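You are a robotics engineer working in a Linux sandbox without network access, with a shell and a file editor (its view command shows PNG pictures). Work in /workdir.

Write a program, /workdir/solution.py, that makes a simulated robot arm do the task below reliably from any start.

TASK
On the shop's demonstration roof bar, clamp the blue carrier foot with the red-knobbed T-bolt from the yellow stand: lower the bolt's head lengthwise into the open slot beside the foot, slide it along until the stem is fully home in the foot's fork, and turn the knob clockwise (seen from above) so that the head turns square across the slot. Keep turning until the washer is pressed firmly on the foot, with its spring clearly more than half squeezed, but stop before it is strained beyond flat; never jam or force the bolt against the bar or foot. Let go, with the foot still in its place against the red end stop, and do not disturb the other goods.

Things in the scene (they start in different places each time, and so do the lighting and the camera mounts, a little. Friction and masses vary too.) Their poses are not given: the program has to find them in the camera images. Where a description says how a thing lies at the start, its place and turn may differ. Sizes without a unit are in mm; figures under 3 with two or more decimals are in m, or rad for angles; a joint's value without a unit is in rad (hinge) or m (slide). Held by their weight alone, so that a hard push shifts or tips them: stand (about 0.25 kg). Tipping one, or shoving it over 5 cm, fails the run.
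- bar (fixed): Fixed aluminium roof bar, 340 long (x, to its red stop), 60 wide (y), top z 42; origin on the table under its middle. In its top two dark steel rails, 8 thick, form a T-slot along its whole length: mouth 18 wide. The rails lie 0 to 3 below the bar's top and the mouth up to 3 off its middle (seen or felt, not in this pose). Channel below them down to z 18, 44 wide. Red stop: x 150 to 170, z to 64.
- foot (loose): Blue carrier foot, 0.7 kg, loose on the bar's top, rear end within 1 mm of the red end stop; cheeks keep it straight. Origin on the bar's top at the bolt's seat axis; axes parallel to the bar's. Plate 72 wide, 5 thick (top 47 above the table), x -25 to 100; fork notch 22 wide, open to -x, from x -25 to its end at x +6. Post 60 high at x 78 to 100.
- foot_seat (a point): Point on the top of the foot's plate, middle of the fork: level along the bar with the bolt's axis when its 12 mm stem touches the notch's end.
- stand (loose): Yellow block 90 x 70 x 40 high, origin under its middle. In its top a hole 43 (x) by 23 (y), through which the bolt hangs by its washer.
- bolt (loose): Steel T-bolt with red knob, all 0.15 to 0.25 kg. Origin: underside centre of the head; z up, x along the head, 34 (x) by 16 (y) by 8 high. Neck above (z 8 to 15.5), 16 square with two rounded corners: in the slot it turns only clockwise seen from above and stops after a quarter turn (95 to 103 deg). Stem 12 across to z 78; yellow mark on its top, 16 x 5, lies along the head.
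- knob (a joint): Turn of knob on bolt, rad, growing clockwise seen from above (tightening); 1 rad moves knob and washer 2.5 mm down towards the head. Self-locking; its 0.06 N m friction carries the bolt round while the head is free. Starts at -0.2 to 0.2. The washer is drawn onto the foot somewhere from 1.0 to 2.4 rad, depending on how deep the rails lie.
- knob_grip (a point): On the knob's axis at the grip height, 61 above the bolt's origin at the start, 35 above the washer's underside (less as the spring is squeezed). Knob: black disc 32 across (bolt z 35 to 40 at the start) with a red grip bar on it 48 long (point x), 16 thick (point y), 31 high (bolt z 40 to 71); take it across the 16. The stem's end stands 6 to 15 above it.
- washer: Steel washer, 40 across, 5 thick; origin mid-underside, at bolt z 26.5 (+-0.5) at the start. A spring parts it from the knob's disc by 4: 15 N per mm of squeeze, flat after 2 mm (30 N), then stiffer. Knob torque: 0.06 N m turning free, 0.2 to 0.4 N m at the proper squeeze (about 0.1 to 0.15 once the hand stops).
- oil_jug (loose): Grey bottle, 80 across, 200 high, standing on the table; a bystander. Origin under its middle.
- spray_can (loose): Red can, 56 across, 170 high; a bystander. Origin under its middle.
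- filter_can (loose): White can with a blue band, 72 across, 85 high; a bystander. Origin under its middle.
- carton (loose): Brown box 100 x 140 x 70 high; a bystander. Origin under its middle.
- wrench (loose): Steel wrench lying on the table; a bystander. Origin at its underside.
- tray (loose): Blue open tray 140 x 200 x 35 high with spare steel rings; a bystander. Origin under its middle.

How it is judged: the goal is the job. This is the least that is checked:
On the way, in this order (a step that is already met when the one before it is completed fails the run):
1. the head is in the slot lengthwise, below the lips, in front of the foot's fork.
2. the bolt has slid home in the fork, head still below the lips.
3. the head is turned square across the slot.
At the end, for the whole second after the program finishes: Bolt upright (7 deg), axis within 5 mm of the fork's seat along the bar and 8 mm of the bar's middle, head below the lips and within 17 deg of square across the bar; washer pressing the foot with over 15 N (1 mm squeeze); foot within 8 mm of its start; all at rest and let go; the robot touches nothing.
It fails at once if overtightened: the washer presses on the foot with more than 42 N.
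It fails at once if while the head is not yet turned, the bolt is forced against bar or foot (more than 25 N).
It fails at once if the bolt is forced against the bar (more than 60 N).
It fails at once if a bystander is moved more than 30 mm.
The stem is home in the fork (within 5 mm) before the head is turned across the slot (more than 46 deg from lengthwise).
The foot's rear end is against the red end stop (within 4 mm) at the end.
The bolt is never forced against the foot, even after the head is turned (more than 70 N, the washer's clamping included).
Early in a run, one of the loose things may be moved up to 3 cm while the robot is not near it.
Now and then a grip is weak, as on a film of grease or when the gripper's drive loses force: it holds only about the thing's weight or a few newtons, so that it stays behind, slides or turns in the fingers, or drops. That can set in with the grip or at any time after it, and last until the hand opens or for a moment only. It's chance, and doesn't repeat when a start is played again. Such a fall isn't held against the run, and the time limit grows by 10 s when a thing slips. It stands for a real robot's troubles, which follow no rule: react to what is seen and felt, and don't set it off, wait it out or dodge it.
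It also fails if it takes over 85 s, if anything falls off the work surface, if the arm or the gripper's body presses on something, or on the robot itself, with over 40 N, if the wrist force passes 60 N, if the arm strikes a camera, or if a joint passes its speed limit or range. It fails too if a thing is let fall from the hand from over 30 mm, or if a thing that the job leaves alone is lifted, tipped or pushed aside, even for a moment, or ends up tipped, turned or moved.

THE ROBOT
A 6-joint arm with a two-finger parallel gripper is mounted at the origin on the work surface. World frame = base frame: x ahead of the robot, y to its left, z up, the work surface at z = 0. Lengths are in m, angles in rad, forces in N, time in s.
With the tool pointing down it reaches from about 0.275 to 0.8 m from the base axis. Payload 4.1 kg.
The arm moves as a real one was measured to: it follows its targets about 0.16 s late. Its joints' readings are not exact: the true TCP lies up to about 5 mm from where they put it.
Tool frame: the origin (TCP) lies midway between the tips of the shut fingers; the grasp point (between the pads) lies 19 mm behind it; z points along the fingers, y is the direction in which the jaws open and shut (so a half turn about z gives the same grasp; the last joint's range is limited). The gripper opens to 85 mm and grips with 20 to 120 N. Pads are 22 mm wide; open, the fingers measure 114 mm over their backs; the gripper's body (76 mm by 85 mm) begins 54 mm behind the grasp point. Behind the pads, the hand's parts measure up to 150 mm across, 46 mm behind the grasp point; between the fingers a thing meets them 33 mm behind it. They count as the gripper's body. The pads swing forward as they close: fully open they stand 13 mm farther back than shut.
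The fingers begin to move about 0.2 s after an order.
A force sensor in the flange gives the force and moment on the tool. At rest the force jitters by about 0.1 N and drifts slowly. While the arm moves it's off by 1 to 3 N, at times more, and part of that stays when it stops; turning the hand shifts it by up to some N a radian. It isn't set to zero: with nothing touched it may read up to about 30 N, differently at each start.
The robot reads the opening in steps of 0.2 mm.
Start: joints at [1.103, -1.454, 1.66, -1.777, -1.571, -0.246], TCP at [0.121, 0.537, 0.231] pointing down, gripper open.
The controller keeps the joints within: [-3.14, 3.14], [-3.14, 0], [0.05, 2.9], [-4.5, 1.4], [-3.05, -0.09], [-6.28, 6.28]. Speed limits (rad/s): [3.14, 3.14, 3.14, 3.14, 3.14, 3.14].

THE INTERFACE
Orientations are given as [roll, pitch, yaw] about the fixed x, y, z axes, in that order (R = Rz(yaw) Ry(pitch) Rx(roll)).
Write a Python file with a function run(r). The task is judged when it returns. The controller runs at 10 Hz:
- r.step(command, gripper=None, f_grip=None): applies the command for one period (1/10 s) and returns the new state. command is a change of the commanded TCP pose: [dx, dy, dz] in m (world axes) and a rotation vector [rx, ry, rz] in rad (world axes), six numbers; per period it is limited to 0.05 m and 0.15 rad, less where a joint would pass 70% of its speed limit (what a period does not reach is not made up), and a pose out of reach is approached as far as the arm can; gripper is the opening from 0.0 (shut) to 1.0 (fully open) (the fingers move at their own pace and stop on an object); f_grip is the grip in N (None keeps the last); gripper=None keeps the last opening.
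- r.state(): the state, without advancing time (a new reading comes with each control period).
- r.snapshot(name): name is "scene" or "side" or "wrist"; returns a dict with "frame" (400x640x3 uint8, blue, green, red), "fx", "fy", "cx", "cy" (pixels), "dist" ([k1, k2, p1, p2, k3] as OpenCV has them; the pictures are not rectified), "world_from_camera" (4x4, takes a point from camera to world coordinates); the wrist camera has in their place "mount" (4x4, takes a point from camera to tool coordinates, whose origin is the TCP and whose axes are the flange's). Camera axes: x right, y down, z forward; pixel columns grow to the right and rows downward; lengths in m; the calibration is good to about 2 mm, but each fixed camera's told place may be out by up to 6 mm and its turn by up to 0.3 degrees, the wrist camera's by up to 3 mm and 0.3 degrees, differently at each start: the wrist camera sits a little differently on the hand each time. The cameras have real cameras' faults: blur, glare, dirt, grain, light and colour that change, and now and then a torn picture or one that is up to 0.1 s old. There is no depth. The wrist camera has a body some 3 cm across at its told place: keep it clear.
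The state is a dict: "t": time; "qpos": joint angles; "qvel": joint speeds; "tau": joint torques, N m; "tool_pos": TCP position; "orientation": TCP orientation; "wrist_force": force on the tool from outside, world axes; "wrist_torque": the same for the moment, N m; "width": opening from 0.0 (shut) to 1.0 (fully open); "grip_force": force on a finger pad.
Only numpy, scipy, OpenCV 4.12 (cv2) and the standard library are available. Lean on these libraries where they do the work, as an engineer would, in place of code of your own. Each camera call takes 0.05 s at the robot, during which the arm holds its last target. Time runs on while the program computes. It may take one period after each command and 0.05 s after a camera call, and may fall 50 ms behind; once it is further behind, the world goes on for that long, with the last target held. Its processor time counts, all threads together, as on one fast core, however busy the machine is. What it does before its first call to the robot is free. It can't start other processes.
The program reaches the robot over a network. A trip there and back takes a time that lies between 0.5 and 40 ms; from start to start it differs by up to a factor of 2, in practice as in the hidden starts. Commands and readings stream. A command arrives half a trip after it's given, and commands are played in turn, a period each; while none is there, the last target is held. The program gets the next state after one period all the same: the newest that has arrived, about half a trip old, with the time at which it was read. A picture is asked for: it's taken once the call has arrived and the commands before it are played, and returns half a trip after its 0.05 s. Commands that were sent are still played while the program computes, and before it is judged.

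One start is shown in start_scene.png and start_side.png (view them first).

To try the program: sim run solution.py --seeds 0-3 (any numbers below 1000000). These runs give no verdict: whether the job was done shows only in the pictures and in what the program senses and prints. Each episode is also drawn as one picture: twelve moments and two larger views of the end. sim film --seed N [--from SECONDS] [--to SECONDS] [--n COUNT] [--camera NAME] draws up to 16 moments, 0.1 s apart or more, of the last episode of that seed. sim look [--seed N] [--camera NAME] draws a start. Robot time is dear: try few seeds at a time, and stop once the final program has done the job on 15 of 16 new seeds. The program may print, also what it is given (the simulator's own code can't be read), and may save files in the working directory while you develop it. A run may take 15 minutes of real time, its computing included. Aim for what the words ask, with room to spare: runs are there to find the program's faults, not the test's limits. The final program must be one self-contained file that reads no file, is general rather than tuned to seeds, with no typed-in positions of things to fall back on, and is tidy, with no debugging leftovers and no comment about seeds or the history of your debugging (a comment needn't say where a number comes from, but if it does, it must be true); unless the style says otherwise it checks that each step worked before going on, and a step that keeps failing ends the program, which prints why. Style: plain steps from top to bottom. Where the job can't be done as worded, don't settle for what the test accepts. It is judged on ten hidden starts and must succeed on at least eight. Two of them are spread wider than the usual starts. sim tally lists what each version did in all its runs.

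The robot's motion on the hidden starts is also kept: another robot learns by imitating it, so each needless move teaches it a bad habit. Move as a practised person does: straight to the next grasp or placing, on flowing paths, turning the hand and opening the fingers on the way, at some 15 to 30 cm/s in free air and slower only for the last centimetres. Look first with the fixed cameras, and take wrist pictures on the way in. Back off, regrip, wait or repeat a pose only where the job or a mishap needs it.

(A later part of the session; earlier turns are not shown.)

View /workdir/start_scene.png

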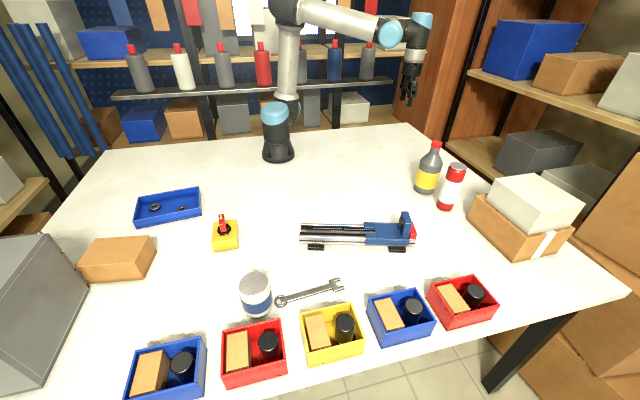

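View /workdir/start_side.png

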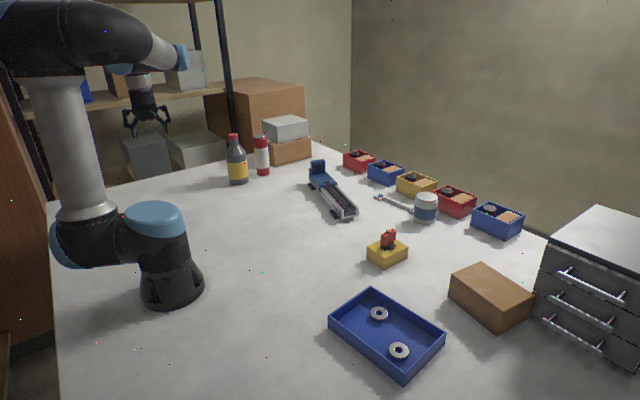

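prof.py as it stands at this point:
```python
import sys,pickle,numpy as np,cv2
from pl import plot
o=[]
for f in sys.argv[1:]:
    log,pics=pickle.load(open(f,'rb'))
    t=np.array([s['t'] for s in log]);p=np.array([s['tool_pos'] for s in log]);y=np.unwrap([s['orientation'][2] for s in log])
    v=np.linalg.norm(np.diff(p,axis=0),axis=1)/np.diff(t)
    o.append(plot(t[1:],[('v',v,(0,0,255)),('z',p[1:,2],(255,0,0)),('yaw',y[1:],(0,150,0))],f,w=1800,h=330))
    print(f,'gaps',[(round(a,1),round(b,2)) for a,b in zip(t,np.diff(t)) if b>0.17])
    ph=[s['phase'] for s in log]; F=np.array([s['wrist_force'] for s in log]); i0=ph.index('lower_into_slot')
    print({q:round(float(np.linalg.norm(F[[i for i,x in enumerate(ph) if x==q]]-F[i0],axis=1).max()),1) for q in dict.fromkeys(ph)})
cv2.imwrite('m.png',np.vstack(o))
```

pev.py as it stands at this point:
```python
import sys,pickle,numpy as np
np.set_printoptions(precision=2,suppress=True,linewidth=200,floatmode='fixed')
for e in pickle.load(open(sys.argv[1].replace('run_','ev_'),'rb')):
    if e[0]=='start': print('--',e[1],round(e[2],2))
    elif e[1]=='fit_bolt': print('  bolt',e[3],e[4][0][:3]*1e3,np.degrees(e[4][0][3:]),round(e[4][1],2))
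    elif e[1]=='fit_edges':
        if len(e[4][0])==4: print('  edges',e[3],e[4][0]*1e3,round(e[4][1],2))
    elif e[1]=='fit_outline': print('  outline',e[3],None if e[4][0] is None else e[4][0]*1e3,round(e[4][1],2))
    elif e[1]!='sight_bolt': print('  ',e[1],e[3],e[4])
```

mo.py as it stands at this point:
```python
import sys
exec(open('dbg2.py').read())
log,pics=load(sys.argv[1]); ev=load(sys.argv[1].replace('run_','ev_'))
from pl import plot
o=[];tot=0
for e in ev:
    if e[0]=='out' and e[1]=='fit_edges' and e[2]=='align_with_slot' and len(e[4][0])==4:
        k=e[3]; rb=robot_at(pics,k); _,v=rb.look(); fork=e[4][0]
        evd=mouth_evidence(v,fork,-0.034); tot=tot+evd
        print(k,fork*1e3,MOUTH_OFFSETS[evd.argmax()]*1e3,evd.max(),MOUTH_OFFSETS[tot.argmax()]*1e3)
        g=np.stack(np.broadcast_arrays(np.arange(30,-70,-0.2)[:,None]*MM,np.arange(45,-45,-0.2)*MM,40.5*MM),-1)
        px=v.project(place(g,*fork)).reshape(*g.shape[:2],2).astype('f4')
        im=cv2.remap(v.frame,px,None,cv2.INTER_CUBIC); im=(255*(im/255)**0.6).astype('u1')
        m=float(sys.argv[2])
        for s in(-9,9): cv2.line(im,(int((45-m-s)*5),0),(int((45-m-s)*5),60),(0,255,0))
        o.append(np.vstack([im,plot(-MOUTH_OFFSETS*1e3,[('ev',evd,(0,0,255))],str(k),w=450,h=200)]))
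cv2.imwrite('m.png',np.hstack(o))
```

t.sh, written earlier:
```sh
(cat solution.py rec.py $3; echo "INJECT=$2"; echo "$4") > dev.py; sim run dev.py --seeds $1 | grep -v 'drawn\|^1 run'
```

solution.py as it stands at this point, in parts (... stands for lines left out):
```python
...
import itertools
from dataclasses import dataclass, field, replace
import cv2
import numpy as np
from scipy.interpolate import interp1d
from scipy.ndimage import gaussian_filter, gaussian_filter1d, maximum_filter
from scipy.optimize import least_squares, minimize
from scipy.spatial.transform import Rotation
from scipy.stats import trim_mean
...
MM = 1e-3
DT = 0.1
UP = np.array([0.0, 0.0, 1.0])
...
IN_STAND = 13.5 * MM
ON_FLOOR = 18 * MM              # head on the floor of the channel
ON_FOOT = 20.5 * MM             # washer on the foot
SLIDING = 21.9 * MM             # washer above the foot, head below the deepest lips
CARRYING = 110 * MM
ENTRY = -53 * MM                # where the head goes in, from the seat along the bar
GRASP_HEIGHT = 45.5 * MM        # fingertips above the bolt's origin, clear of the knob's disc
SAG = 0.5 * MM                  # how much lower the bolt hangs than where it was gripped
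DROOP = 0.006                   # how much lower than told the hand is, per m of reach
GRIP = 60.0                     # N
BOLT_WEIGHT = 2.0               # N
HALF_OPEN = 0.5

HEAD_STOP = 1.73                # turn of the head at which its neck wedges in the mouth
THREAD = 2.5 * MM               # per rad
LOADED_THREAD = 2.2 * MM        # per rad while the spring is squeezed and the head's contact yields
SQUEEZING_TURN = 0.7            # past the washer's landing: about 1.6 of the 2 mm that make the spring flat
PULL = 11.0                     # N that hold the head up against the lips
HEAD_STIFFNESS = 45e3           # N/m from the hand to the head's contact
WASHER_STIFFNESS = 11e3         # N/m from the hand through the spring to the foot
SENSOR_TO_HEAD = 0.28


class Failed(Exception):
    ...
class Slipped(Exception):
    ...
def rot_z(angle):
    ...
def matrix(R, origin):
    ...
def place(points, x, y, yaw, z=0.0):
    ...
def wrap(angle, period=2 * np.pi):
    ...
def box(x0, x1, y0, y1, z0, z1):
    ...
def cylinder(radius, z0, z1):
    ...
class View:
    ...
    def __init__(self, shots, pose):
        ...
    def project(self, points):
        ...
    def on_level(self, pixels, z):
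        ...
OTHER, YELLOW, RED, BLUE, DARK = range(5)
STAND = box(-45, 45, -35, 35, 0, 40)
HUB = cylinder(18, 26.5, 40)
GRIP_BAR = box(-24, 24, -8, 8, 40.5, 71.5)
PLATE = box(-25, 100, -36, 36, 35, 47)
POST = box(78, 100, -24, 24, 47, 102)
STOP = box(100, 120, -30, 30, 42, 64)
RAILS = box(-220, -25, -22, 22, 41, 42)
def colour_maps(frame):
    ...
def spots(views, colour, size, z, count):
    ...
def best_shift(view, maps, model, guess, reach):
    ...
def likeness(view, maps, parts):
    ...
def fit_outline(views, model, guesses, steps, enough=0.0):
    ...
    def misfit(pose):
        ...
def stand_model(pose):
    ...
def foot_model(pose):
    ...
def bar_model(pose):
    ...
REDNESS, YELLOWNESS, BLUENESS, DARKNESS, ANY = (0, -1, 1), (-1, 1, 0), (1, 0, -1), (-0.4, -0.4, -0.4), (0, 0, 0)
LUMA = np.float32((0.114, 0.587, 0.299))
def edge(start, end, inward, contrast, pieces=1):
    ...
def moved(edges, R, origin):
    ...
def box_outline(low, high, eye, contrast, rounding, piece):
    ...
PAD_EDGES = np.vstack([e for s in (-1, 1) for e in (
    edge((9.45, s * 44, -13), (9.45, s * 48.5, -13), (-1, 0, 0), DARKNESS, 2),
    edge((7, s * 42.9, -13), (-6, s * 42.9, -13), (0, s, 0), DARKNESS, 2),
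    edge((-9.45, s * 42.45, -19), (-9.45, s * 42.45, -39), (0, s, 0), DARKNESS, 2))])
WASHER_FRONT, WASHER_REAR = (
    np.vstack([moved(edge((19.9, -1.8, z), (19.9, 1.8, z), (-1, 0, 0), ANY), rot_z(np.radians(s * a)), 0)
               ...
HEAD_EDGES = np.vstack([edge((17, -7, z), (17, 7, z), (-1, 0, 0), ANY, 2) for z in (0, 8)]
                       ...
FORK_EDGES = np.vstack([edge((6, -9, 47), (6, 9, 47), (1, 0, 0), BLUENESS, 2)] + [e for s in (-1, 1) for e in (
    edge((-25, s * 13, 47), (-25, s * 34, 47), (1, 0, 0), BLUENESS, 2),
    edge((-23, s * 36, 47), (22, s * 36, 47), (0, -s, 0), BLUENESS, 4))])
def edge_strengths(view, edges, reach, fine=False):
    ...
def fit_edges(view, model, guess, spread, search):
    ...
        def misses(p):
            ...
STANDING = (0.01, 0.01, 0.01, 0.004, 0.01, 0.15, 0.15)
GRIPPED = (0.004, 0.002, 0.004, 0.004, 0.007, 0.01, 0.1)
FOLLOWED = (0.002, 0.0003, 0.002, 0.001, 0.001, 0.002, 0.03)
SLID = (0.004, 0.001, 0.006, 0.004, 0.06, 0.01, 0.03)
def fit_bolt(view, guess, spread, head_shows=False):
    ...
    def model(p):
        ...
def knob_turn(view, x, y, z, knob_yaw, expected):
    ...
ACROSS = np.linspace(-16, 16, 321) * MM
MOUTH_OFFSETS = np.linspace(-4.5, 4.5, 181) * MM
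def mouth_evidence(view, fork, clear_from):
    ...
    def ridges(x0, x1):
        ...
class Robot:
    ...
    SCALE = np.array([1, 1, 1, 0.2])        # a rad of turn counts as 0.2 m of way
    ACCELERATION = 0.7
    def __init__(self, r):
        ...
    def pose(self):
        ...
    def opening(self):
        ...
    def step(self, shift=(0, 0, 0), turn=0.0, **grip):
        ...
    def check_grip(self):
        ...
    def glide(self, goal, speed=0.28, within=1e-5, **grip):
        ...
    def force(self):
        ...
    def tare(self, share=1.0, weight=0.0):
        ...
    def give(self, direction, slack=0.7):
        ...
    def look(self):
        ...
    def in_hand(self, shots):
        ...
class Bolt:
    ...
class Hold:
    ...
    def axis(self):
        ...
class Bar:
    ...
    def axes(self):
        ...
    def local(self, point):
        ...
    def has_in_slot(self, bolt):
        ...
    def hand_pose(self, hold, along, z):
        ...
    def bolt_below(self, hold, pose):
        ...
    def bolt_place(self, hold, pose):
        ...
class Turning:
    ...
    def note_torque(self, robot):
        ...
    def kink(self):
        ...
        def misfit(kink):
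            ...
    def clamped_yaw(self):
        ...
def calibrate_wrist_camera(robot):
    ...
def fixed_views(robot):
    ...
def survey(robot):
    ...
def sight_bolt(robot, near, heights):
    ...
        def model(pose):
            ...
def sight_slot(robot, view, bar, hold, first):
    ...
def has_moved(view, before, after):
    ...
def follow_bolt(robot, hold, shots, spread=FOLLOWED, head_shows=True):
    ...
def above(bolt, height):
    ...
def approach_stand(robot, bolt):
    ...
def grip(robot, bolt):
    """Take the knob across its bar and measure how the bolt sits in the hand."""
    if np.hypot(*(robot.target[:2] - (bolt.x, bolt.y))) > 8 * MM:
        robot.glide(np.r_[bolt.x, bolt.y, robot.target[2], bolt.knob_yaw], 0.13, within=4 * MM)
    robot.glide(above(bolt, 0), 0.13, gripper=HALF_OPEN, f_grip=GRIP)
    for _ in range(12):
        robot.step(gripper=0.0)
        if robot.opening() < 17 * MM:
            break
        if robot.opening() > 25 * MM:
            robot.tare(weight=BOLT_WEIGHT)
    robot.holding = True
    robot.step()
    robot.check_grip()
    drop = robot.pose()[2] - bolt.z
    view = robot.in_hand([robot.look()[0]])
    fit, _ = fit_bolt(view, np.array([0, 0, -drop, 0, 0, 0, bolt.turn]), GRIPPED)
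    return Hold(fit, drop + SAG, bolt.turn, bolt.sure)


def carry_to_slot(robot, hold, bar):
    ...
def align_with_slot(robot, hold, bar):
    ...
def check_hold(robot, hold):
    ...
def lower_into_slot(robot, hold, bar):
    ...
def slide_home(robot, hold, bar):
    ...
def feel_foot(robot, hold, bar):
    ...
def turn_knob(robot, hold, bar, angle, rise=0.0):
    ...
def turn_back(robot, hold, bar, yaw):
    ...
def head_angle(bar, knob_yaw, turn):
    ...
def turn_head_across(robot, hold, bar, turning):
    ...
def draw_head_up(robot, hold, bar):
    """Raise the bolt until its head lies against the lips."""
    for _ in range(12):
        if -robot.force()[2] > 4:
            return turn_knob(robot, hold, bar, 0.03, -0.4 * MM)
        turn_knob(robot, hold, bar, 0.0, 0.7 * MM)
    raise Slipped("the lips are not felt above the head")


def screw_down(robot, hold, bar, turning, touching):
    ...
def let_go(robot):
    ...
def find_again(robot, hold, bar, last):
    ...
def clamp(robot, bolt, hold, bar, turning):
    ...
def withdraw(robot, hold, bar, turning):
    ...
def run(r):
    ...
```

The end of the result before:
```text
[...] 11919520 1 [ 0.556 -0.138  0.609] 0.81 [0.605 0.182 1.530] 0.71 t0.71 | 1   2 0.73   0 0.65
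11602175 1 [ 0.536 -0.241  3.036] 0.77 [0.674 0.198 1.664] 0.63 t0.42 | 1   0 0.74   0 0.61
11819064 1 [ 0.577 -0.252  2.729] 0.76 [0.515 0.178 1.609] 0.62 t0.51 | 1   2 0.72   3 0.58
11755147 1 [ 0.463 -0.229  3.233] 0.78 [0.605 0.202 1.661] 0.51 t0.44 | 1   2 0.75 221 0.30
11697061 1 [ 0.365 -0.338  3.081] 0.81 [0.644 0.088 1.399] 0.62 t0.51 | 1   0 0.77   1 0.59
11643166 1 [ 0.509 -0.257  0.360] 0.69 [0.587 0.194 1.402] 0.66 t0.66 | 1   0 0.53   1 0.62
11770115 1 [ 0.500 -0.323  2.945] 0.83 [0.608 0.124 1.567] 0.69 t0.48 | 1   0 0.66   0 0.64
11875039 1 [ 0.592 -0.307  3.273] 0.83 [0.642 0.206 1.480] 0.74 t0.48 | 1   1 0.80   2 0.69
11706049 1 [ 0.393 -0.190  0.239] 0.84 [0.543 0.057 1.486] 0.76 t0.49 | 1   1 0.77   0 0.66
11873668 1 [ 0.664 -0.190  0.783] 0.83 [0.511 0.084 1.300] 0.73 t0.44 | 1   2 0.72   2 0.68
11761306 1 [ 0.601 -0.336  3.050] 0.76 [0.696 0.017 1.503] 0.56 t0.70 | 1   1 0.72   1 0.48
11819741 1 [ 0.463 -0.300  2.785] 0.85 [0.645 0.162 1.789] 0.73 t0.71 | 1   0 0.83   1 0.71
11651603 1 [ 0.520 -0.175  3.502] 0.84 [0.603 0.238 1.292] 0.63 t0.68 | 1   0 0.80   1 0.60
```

```bash
cd /workdir && md5sum solution.py && sim run solution.py --seeds 100-103
```

```text
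e0225aaf1273fd2927e1f574518a673f  solution.py
seed 100: ran (20.61 s, 0.42 s of it while the program computed)
  peaks (forces smoothed over 0.04 s; joint_speed as a share of its limit): {'wrist_N': 17.24, 'joint_speed': 0.44}
  printed:
    Clamped: the bolt ends 2.3 mm from the seat, its head at 94 deg to the slot, the spring squeezed by about 1.4 mm.
seed 101: ran (20.61 s, 0.6 s of it while the program computed)
  peaks (forces smoothed over 0.04 s; joint_speed as a share of its limit): {'wrist_N': 22.87, 'joint_speed': 0.44}
  printed:
    Clamped: the bolt ends 0.7 mm from the seat, its head at 102 deg to the slot, the spring squeezed by about 1.4 mm.
seed 102: ran (21.42 s, 0.33 s of it while the program computed)
  peaks (forces smoothed over 0.04 s; joint_speed as a share of its limit): {'wrist_N': 24.05, 'joint_speed': 0.44}
  printed:
    Clamped: the bolt ends 0.3 mm from the seat, its head at 101 deg to the slot, the spring squeezed by about 1.5 mm.
seed 103: ran (19.96 s, 0.46 s of it while the program computed)
  peaks (forces smoothed over 0.04 s; joint_speed as a share of its limit): {'wrist_N': 15.45, 'joint_speed': 0.44}
  printed:
    Clamped: the bolt ends -0.2 mm from the seat, its head at 103 deg to the slot, the spring squeezed by about 1.3 mm.
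seed 100 drawn, picture: /workdir/pics/film_66_100.png
seed 101 drawn, picture: /workdir/pics/film_66_101.png
seed 102 drawn, picture: /workdir/pics/film_66_102.png
seed 103 drawn, picture: /workdir/pics/film_66_103.png
4 run
```

View /workdir/pics/film_66_102.png

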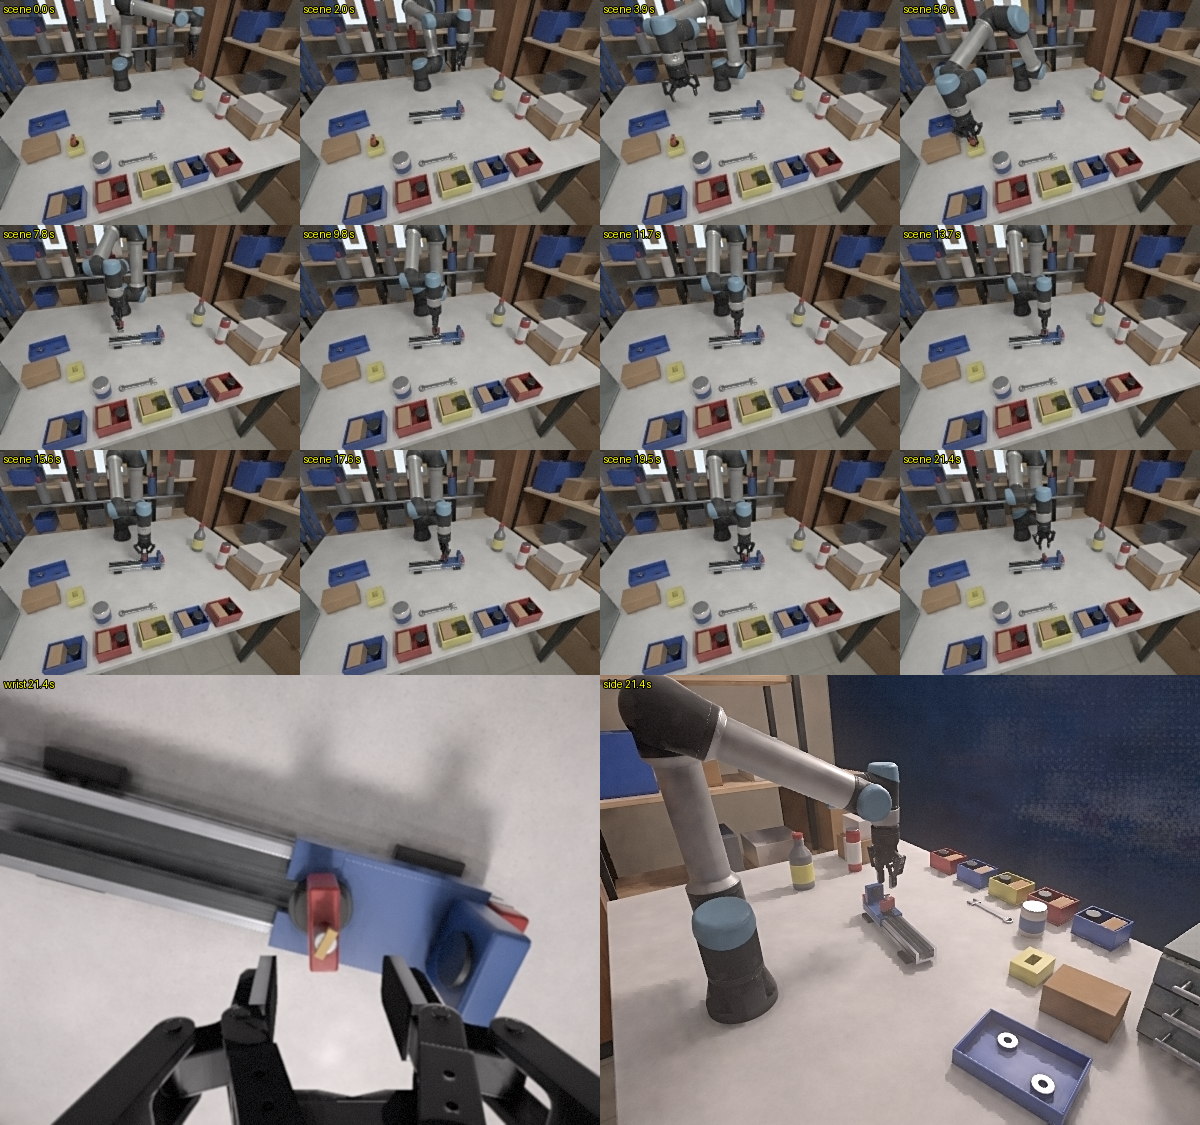

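```bash
cd /workdir && rm -f data/run_* data/ev_* && python3 - <<'E'
s=open('solution.py').read()
a='''    for _ in range(12):
        if -robot.force()[2] > 4:
            return turn_knob(robot, hold, bar, 0.03, -0.4 * MM)
        turn_knob(robot, hold, bar, 0.0, 0.7 * MM)
'''
assert a in s
s=s.replace(a,'''    for _ in range(16):
        if -robot.force()[2] > 4:
            return turn_knob(robot, hold, bar, 0.03, -0.25 * MM)
        turn_knob(robot, hold, bar, 0.0, 0.5 * MM)
''')
open('solution.py','w').write(s)
E
bash t.sh 101-103 None probe.py; python3 prof.py data/run_*
```

```text
seed 101: ran (31.86 s, 0.25 s of it while the program computed)
  peaks (forces smoothed over 0.04 s; joint_speed as a share of its limit): {'wrist_N': 19.01, 'joint_speed': 0.46}
  printed:
    touch err -0.06 mouth 3.50 turn -0.156 axis [-0.71 -0.01  0.  ]
    past kink 0.67 past height 0.72 landings [0.93 0.77 0.73 0.72 0.72 0.71 0.72 0.7  0.72]
    Clamped: the bolt ends 0.4 mm from the seat, its head at 104 deg to the slot, the spring squeezed by about 1.5 mm.
    PROBE knob 92.69 92.75 foot 49.27 49.17  squeeze 1.50
    survey@0.0 approa@0.0 grip@4.0 carry_@5.0 align_@6.7 lower_@7.8 slide_@9.9 feel_f@12.2 turn_h@13.4 draw_h@14.6 screw_@15.7 withdr@18.1
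    data/run_11947410_294.pkl
seed 102: ran (33.2 s, 0.21 s of it while the program computed)
  peaks (forces smoothed over 0.04 s; joint_speed as a share of its limit): {'wrist_N': 20.15, 'joint_speed': 0.44}
  printed:
    touch err 0.23 mouth -0.25 turn 0.165 axis [-0.59 -0.1   0.  ]
    past kink 0.70 past height 0.70 landings [0.93 0.69 0.69 0.69 0.69 0.69 0.69 0.67 0.7 ]
    Clamped: the bolt ends 0.6 mm from the seat, its head at 102 deg to the slot, the spring squeezed by about 1.5 mm.
    PROBE knob 92.52 92.65 foot 48.95 48.71  squeeze 1.25
    survey@0.0 approa@0.0 grip@4.7 carry_@5.6 align_@7.6 lower_@8.7 slide_@10.8 feel_f@13.1 turn_h@14.1 draw_h@15.3 screw_@16.4 withdr@19.2
    data/run_11929652_308.pkl
seed 103: ran (31.41 s, 0.31 s of it while the program computed)
  peaks (forces smoothed over 0.04 s; joint_speed as a share of its limit): {'wrist_N': 15.82, 'joint_speed': 0.46}
  printed:
    touch err 0.03 mouth -2.00 turn -0.109 axis [ 0.41 -0.13  0.  ]
    past kink 0.62 past height 0.77 landings [1.02 0.87 0.78 0.77 0.75 0.75 0.76 0.77 0.78]
    Clamped: the bolt ends -0.4 mm from the seat, its head at 102 deg to the slot, the spring squeezed by about 1.4 mm.
    PROBE knob 92.81 92.88 foot 49.49 49.25  squeeze 1.52
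    survey@0.0 approa@0.0 grip@3.9 carry_@4.9 align_@6.5 lower_@7.5 slide_@9.6 feel_f@12.1 turn_h@13.1 draw_h@14.3 screw_@15.3 withdr@17.8
    data/run_11621523_289.pkl
3 run
data/run_11621523_289.pkl gaps [(np.float64(3.9), np.float64(0.21))]
{'approach_stand': 5.7, 'grip': 6.6, 'carry_to_slot': 5.1, 'align_with_slot': 2.3, 'lower_into_slot': 2.2, 'slide_home': 10.5, 'feel_foot': 8.2, 'turn_head_across': 3.9, 'draw_head_up': 10.4, 'screw_down': 13.7, 'withdraw': 11.9, 'probe': 17.2}
data/run_11929652_308.pkl gaps []
{'approach_stand': 4.2, 'grip': 4.3, 'carry_to_slot': 3.8, 'align_with_slot': 3.7, 'lower_into_slot': 2.5, 'slide_home': 10.2, 'feel_foot': 6.6, 'turn_head_across': 2.8, 'draw_head_up': 15.1, 'screw_down': 14.9, 'withdraw': 12.6, 'probe': 20.6}
data/run_11947410_294.pkl gaps [(np.float64(18.6), np.float64(0.21))]
{'approach_stand': 9.4, 'grip': 9.4, 'carry_to_slot': 9.5, 'align_with_slot': 2.7, 'lower_into_slot': 1.7, 'slide_home': 9.3, 'feel_foot': 10.1, 'turn_head_across': 7.6, 'draw_head_up': 22.8, 'screw_down': 19.9, 'withdraw': 14.6, 'probe': 16.2}
```

```bash
cd /workdir && sed -i 's/^SQUEEZING_TURN = 0.7            #/SQUEEZING_TURN = 0.72           #/' solution.py && grep -n "^SQUEEZING" solution.py && md5sum solution.py && sim run solution.py --seeds 104-107 | grep -v 'printed'; sim run solution.py --seeds 108-111 | grep -v 'printed'
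```

```text
46:SQUEEZING_TURN = 0.72           # past the washer's landing: about 1.6 of the 2 mm that make the spring flat
a57f402c77b74a09b2025e5a583f415c  solution.py
seed 104: ran (21.56 s, 0.27 s of it while the program computed)
  peaks (forces smoothed over 0.04 s; joint_speed as a share of its limit): {'wrist_N': 16.2, 'joint_speed': 0.44}
    Clamped: the bolt ends -0.0 mm from the seat, its head at 102 deg to the slot, the spring squeezed by about 1.7 mm.
seed 105: ran (22.63 s, 0.22 s of it while the program computed)
  peaks (forces smoothed over 0.04 s; joint_speed as a share of its limit): {'wrist_N': 14.6, 'joint_speed': 0.44}
    Clamped: the bolt ends -0.2 mm from the seat, its head at 100 deg to the slot, the spring squeezed by about 1.5 mm.
seed 106: ran (52.12 s, 0.49 s of it while the program computed)
  peaks (forces smoothed over 0.04 s; joint_speed as a share of its limit): {'wrist_N': 8.67, 'joint_speed': 0.29}
    The head has met the rails: trying again beside.
    The head has met the rails: trying again beside.
    The head has met the rails: trying again beside.
    The head has met the rails: trying again beside.
    The head has met the rails: trying again beside.
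    The head has met the rails: trying again beside.
    The head has met the rails: trying again beside.
    The head has met the rails: trying again beside.
    The head has met the rails: trying again beside.
    Gripping afresh: the head does not go into the slot.
    The head has met the rails: trying again beside.
    The head has met the rails: trying again beside.
    The head has met the rails: trying again beside.
    The head has met the rails: trying again beside.
    The head has met the rails: trying again beside.
    The head has met the rails: trying again beside.
    The head has met the rails: trying again beside.
    The head has met the rails: trying again beside.
    The head has met the rails: trying again beside.
    Gripping afresh: the head does not go into the slot.
    Gripping afresh: the fingers stand 37 mm apart.
    The head has met the rails: trying again beside.
    The head has met the rails: trying again beside.
    The head has met the rails: trying again beside.
    The head has met the rails: trying again beside.
    The head has met the rails: trying again beside.
    The head has met the rails: trying again beside.
    The head has met the rails: trying again beside.
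    The head has met the rails: trying again beside.
    The head has met the rails: trying again beside.
    Gripping afresh: the head does not go into the slot.
    The head has met the rails: trying again beside.
    Gripping afresh: the bolt's height in the hand is not known well enough.
    Stopped: the bolt keeps slipping.
seed 107: ran (21.32 s, 0.23 s of it while the program computed)
  peaks (forces smoothed over 0.04 s; joint_speed as a share of its limit): {'wrist_N': 14.22, 'joint_speed': 0.44}
    Clamped: the bolt ends -0.5 mm from the seat, its head at 97 deg to the slot, the spring squeezed by about 1.5 mm.
seed 104 drawn, picture: /workdir/pics/film_73_104.png
seed 105 drawn, picture: /workdir/pics/film_73_105.png
seed 106 drawn, picture: /workdir/pics/film_73_106.png
seed 107 drawn, picture: /workdir/pics/film_73_107.png
4 run
seed 108: ran (20.99 s, 0.29 s of it while the program computed)
  peaks (forces smoothed over 0.04 s; joint_speed as a share of its limit): {'wrist_N': 14.17, 'joint_speed': 0.44}
    Clamped: the bolt ends -0.9 mm from the seat, its head at 99 deg to the slot, the spring squeezed by about 1.4 mm.
seed 109: ran (21.02 s, 0.43 s of it while the program computed)
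  peaks (forces smoothed over 0.04 s; joint_speed as a share of its limit): {'wrist_N': 14.74, 'joint_speed': 0.44}
    Clamped: the bolt ends 0.0 mm from the seat, its head at 98 deg to the slot, the spring squeezed by about 1.5 mm.
seed 110: ran (20.87 s, 0.46 s of it while the program computed)
  peaks (forces smoothed over 0.04 s; joint_speed as a share of its limit): {'wrist_N': 13.13, 'joint_speed': 0.44}
    Clamped: the bolt ends -0.6 mm from the seat, its head at 101 deg to the slot, the spring squeezed by about 1.5 mm.
seed 111: ran (21.03 s, 0.42 s of it while the program computed)
  peaks (forces smoothed over 0.04 s; joint_speed as a share of its limit): {'wrist_N': 13.98, 'joint_speed': 0.44}
    Clamped: the bolt ends -0.2 mm from the seat, its head at 101 deg to the slot, the spring squeezed by about 1.6 mm.
seed 108 drawn, picture: /workdir/pics/film_77_108.png
seed 109 drawn, picture: /workdir/pics/film_77_109.png
seed 110 drawn, picture: /workdir/pics/film_77_110.png
seed 111 drawn, picture: /workdir/pics/film_77_111.png
4 run
```

```bash
cd /workdir && sim film --seed 106 --from 7 --to 12 --n 6 --camera wrist; rm -f data/run_* data/ev_*; bash t.sh 106 None "" '_f=find_again
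def find_again(*a): raise Failed("dev stop")' | grep -v "met the rails"; f=$(ls data/run_*); python3 pev.py $f | head -40; python3 mo.py $f 0
```

View /workdir/m.png

```text
picture: /workdir/pics/part_2_106.png
seed 106: ran (18.57 s, 0.39 s of it while the program computed)
  peaks (forces smoothed over 0.04 s; joint_speed as a share of its limit): {'wrist_N': 8.73, 'joint_speed': 0.29}
  printed:
    Gripping afresh: the head does not go into the slot.
    Stopped: dev stop.
    survey@0.0 approa@0.0 grip@4.5 carry_@5.5 align_@7.9 lower_@9.1
    data/run_11566718_157.pkl
  edges 0 [-0.74 -0.62 -0.78  1.35] 1.0
-- survey 0.0
  outline 2 [ 453.07 -295.12   61.07] 0.84
  outline 2 [ 452.98 -295.18   62.54] 0.84
  outline 2 [ 660.45  220.69 1413.55] 0.75
-- approach_stand 0.0
  outline 3 [ 458.12 -290.12 -141.86] 0.64
   knob_turn 3 0.11757304039354444
  bolt 3 [ 457.22 -291.04   12.97] [ 0.25  0.84 -7.04  8.20] 0.88
  outline 4 [ 458.25 -291.23 -153.41] 0.62
   knob_turn 4 0.2127161395992244
  bolt 4 [ 458.28 -290.97   14.01] [ 0.03 -0.27 -7.79 10.74] 0.97
-- grip 4.51
  bolt 5 [ -0.54  -0.16 -45.45] [ 0.09 -0.21  0.28 10.10] 1.0
-- carry_to_slot 5.51
  bolt 8 [ -0.52  -0.10 -45.44] [ 0.15 -0.25  0.14 10.48] 1.0
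-- align_with_slot 7.92
  outline 9 [ 664.82  227.15 1449.67] 0.59
  edges 9 [ 665.15  227.76 1434.70    3.59] 0.93
  edges 10 [ 665.15  227.63 1434.24    3.78] 1.0
  bolt 10 [  0.03   0.03 -45.24] [ 0.16 -0.27  0.18 10.62] 0.9
  edges 11 [ 664.95  227.13 1431.93    3.75] 1.0
  edges 12 [ 664.99  227.28 1431.82    3.30] 1.0
  bolt 12 [  0.35   0.10 -44.36] [ 0.17 -0.25  0.19 10.63] 0.97
-- lower_into_slot 9.13
  bolt 13 [ -0.81  -0.17 -45.59] [ 0.15 -0.25  0.15 10.56] 0.86
  bolt 14 [ -0.87  -0.16 -45.67] [ 0.15 -0.25  0.15 10.60] 0.86
  bolt 15 [ -0.75  -0.17 -45.53] [ 0.15 -0.25  0.15 10.56] 0.86
  bolt 16 [ -0.80  -0.17 -46.08] [ 0.15 -0.26  0.16 11.06] 0.9
  bolt 17 [ -0.91  -0.23 -45.60] [ 0.15 -0.25  0.17 10.75] 0.9
  bolt 18 [ -0.84  -0.16 -45.60] [ 0.15 -0.25  0.15 10.38] 0.81
  bolt 19 [ -0.63  -0.16 -45.94] [ 0.15 -0.26  0.18 11.34] 0.95
  bolt 20 [ -0.77  -0.13 -45.54] [ 0.15 -0.25  0.15 10.37] 0.81
  bolt 21 [ -0.49  -0.11 -45.79] [ 0.16 -0.26  0.18 11.28] 1.0
9 [ 665.15  227.76 1434.70    3.59] -0.25 2.159818683420908 -0.25
10 [ 665.15  227.63 1434.24    3.78] -3.3499999999999996 3.343242311044028 -3.3
11 [ 664.95  227.13 1431.93    3.75] -0.09999999999999966 2.9962793015350715 -3.5
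12 [ 664.99  227.28 1431.82    3.30] -3.6000000000000005 3.01413733259254 -3.5
```

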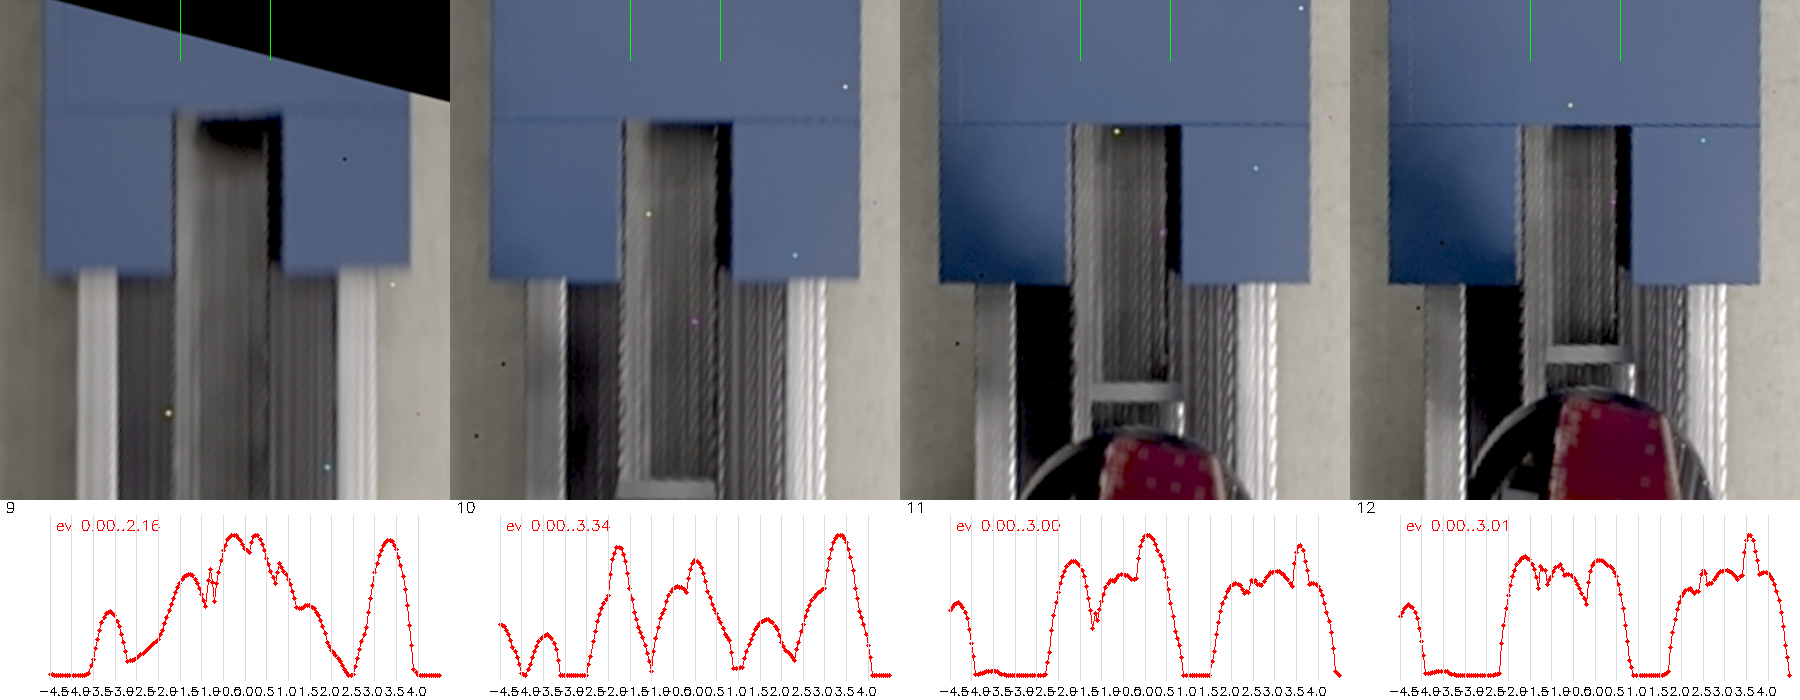

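```bash
cd /workdir && mv data/run_* data/ev_* old/ && bash t.sh 19,21,22,23,24,25,28,29 None "" 'def slide_home(robot,hold,bar):
    _R[0].ev.append(("mouth","x",bar.mouth)); raise Failed("dev stop %.2f"%(bar.mouth*1e3))' | grep "seed\|rails\|dev stop"; cat > mset.py <<'E'
exec(open('dbg2.py').read())
D={}
for f in sorted(glob.glob('old/ev_*')+glob.glob('data/ev_*')):
    ev=load(f); log,pics=load(f.replace('ev_','run_')); key=f.split('_')[1]
    E=[e for e in ev if e[0]=='out' and e[1]=='fit_edges' and e[2]=='align_with_slot' and len(e[4][0])==4 and e[4][1]>=0.7][:4]
    if len(E)<2 or len(E)<=len(D.get(key,[])): continue
    L=[]
    for e in E:
        rb=robot_at(pics,e[3]); _,v=rb.look(); fork=e[4][0]; bar=Bar(*fork[:3])
        tip=place(np.array([.017,0,-.046]),*rb.pose()[[0,1,3,2]]); h=bar.local(v.on_level(v.project(tip),.04)[0])[0]
        L.append((pics[e[3]],np.vstack([np.c_[v.R,v.eye],[0,0,0,1]]),fork,h+.004))
    D[key]=L
pickle.dump(D,open('mset.pkl','wb')); print(len(D))
o=[]
for k,L in D.items():
    p,T,fork,h=L[-2]; v=View([p],T)
    g=np.stack(np.broadcast_arrays(np.arange(8,-42,-0.25)[:,None]*MM,np.arange(25,-25,-0.125)*MM,40.5*MM),-1)
    im=cv2.remap(v.frame,v.project(place(g,*fork)).reshape(*g.shape[:2],2).astype('f4'),None,cv2.INTER_CUBIC); im=(255*(im/np.percentile(im,98)).clip(0,1)**0.6).astype('u1')
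    tot=0
    for p,T,fork,h in L: tot=.5*tot+mouth_evidence(View([p],T),fork,h)
    m=MOUTH_OFFSETS[tot.argmax()]*1e3
    for s in(-9,9): cv2.line(im,(int((25-m-s)*8),0),(int((25-m-s)*8),25),(0,255,0))
    cv2.putText(im,'%s %.1f'%(k,m),(2,14),0,.45,(0,255,255))
    ev=(tot/tot.max())[::-1]; pl=np.zeros((60,400,3),'u1'); cv2.polylines(pl,[np.c_[np.linspace(20,380,len(ev)),58-55*ev].astype('i4')],False,(0,255,255))
    o.append(np.vstack([im,pl]))
mosaic(o,5)
E
python3 mset.py
```

View /workdir/m.png

```text
seed 19: ran (11.42 s, 0.73 s of it while the program computed)
    Stopped: dev stop 2.50.
seed 21: ran (12.16 s, 0.67 s of it while the program computed)
    Stopped: dev stop -1.80.
seed 22: ran (12.4 s, 0.71 s of it while the program computed)
    Stopped: dev stop 3.40.
seed 23: ran (12.59 s, 0.5 s of it while the program computed)
    Stopped: dev stop 2.83.
seed 24: ran (12.59 s, 0.71 s of it while the program computed)
    Stopped: dev stop 0.50.
seed 25: ran (11.46 s, 0.66 s of it while the program computed)
    Stopped: dev stop -1.60.
seed 28: ran (12.28 s, 0.59 s of it while the program computed)
    Stopped: dev stop 2.75.
seed 29: ran (12.92 s, 0.72 s of it while the program computed)
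    Stopped: dev stop 0.80.
19
```

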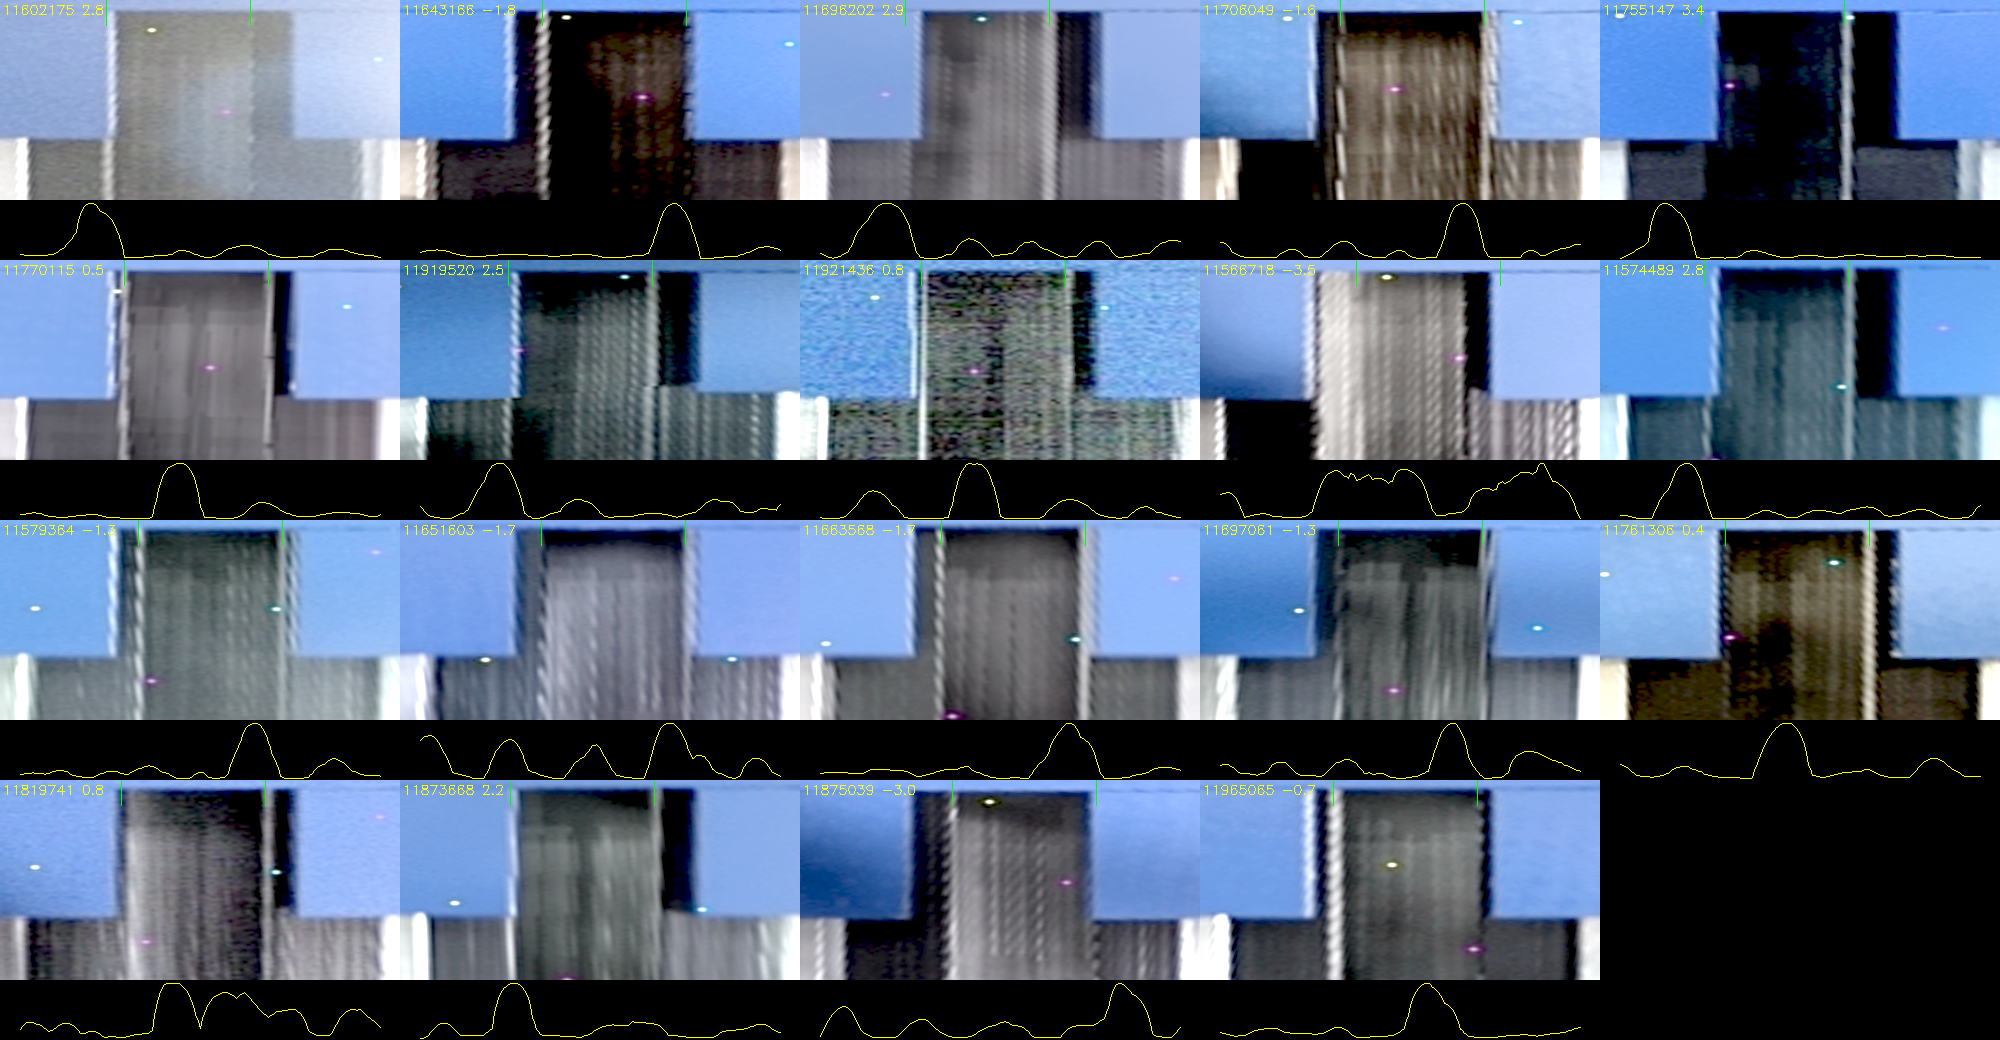

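```bash
cd /workdir && cat > mev.py <<'E'
exec(open('dbg2.py').read())
D=load('mset.pkl')
def profs(view,fork,clear_from):
    def prof(x0,x1):
        grid = np.stack(np.broadcast_arrays(np.arange(x0, x1, 0.5 * MM)[:, None], ACROSS[::40], 40.5 * MM), -1)
        pixels = view.project(place(grid, *fork)).reshape(*grid.shape[:2], 2)
        pixels = interp1d(ACROSS[::40], pixels, axis=1)(ACROSS).astype(np.float32)
        return trim_mean(cv2.remap(view.images[0] @ LUMA, pixels, None, cv2.INTER_CUBIC),0.1)
    return prof(np.clip(clear_from, -70 * MM, -32 * MM), -27 * MM),prof(-23*MM,3*MM)
P={k:[profs(View([p],T),f,h) for p,T,f,h in L] for k,L in D.items()}
def ev(pr,lam,gap,off,log):
    def cue(p):
        r=-16*gaussian_filter1d(p,4,order=2).clip(None,0)
        if lam==0: return r
        q=gaussian_filter1d(p,4)
        inner,outer=(np.interp(ACROSS+np.sign(ACROSS)*d*MM,ACROSS,q) for d in(off-gap,off+gap))
        return r+lam*(inner-outer).clip(0)
    a,b=cue(pr[0]),cue(pr[1])
    lines=np.where(np.abs(ACROSS)<9.8*MM,(a+b)/2,a)
    return sum((np.log1p if log else np.sqrt)(np.interp(MOUTH_OFFSETS+s,ACROSS,lines)) for s in(-9*MM,9*MM))
def tot(k,*a):
    t=0
    for pr in P[k]: t=.5*t+ev(pr,*a)
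    return t
TR={k:MOUTH_OFFSETS[tot(k,0,0,0,1).argmax()]*1e3 for k in P}; TR['11566718']=1.0
for a in [(0,0,0,1)]+[(l,g,o,lg) for l in(.1,.2,.4) for g,o in((.6,.6),(1,.5),(.5,.3)) for lg in(1,0)]:
    e=[];m=[]
    for k in P:
        t=tot(k,*a); e.append(MOUTH_OFFSETS[t.argmax()]*1e3-TR[k]); near=np.abs(MOUTH_OFFSETS*1e3-TR[k])<0.8; far=np.abs(MOUTH_OFFSETS*1e3-TR[k])>1.4
        m.append(t[near].max()/t[far].max())
    e=np.array(e); print(a,'worst',np.sort(np.abs(e))[-3:],'106: %.2f'%e[list(P).index('11566718')],'margin',np.sort(m)[:5])
E
python3 mev.py
```

```text
(0, 0, 0, 1) worst [0.00 0.00 4.50] 106: -4.50 margin [0.86 1.21 1.30 1.75 2.03]
(0.1, 0.6, 0.6, 1) worst [0.05 0.05 0.50] 106: 0.50 margin [1.17 1.34 1.36 1.89 1.98]
(0.1, 0.6, 0.6, 0) worst [0.10 0.20 0.60] 106: 0.60 margin [1.24 1.33 1.37 1.91 1.99]
(0.1, 1, 0.5, 1) worst [0.05 0.05 0.60] 106: 0.60 margin [1.31 1.31 1.41 2.00 2.01]
(0.1, 1, 0.5, 0) worst [0.05 0.10 0.60] 106: 0.60 margin [1.21 1.37 1.42 1.96 2.03]
(0.1, 0.5, 0.3, 1) worst [0.05 0.30 0.50] 106: 0.50 margin [1.17 1.31 1.40 1.91 1.94]
(0.1, 0.5, 0.3, 0) worst [0.10 0.30 0.60] 106: 0.60 margin [1.23 1.26 1.40 1.92 1.95]
(0.2, 0.6, 0.6, 1) worst [0.05 0.05 0.50] 106: 0.50 margin [1.29 1.38 1.40 1.94 1.98]
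(0.2, 0.6, 0.6, 0) worst [0.10 0.10 0.55] 106: 0.55 margin [1.32 1.36 1.42 2.05 2.06]
(0.2, 1, 0.5, 1) worst [0.10 0.10 0.50] 106: 0.50 margin [1.28 1.43 1.47 1.84 1.99]
(0.2, 1, 0.5, 0) worst [0.05 0.10 0.50] 106: 0.50 margin [1.17 1.51 1.53 2.02 2.17]
(0.2, 0.5, 0.3, 1) worst [0.05 0.40 0.50] 106: 0.50 margin [1.27 1.34 1.46 1.87 2.00]
(0.2, 0.5, 0.3, 0) worst [0.10 0.30 0.50] 106: 0.50 margin [1.26 1.33 1.42 2.00 2.06]
(0.4, 0.6, 0.6, 1) worst [0.10 0.10 0.50] 106: 0.50 margin [1.39 1.40 1.44 1.75 1.88]
(0.4, 0.6, 0.6, 0) worst [0.10 0.10 0.50] 106: 0.50 margin [1.30 1.47 1.51 2.14 2.17]
(0.4, 1, 0.5, 1) worst [0.10 0.10 0.50] 106: 0.50 margin [1.21 1.53 1.53 1.57 1.91]
(0.4, 1, 0.5, 0) worst [0.10 0.40 0.50] 106: 0.50 margin [1.12 1.59 1.72 1.99 2.11]
(0.4, 0.5, 0.3, 1) worst [0.10 0.40 0.50] 106: 0.50 margin [1.33 1.34 1.44 1.71 1.78]
(0.4, 0.5, 0.3, 0) worst [0.15 0.40 0.50] 106: 0.50 margin [1.26 1.45 1.45 2.09 2.11]
```

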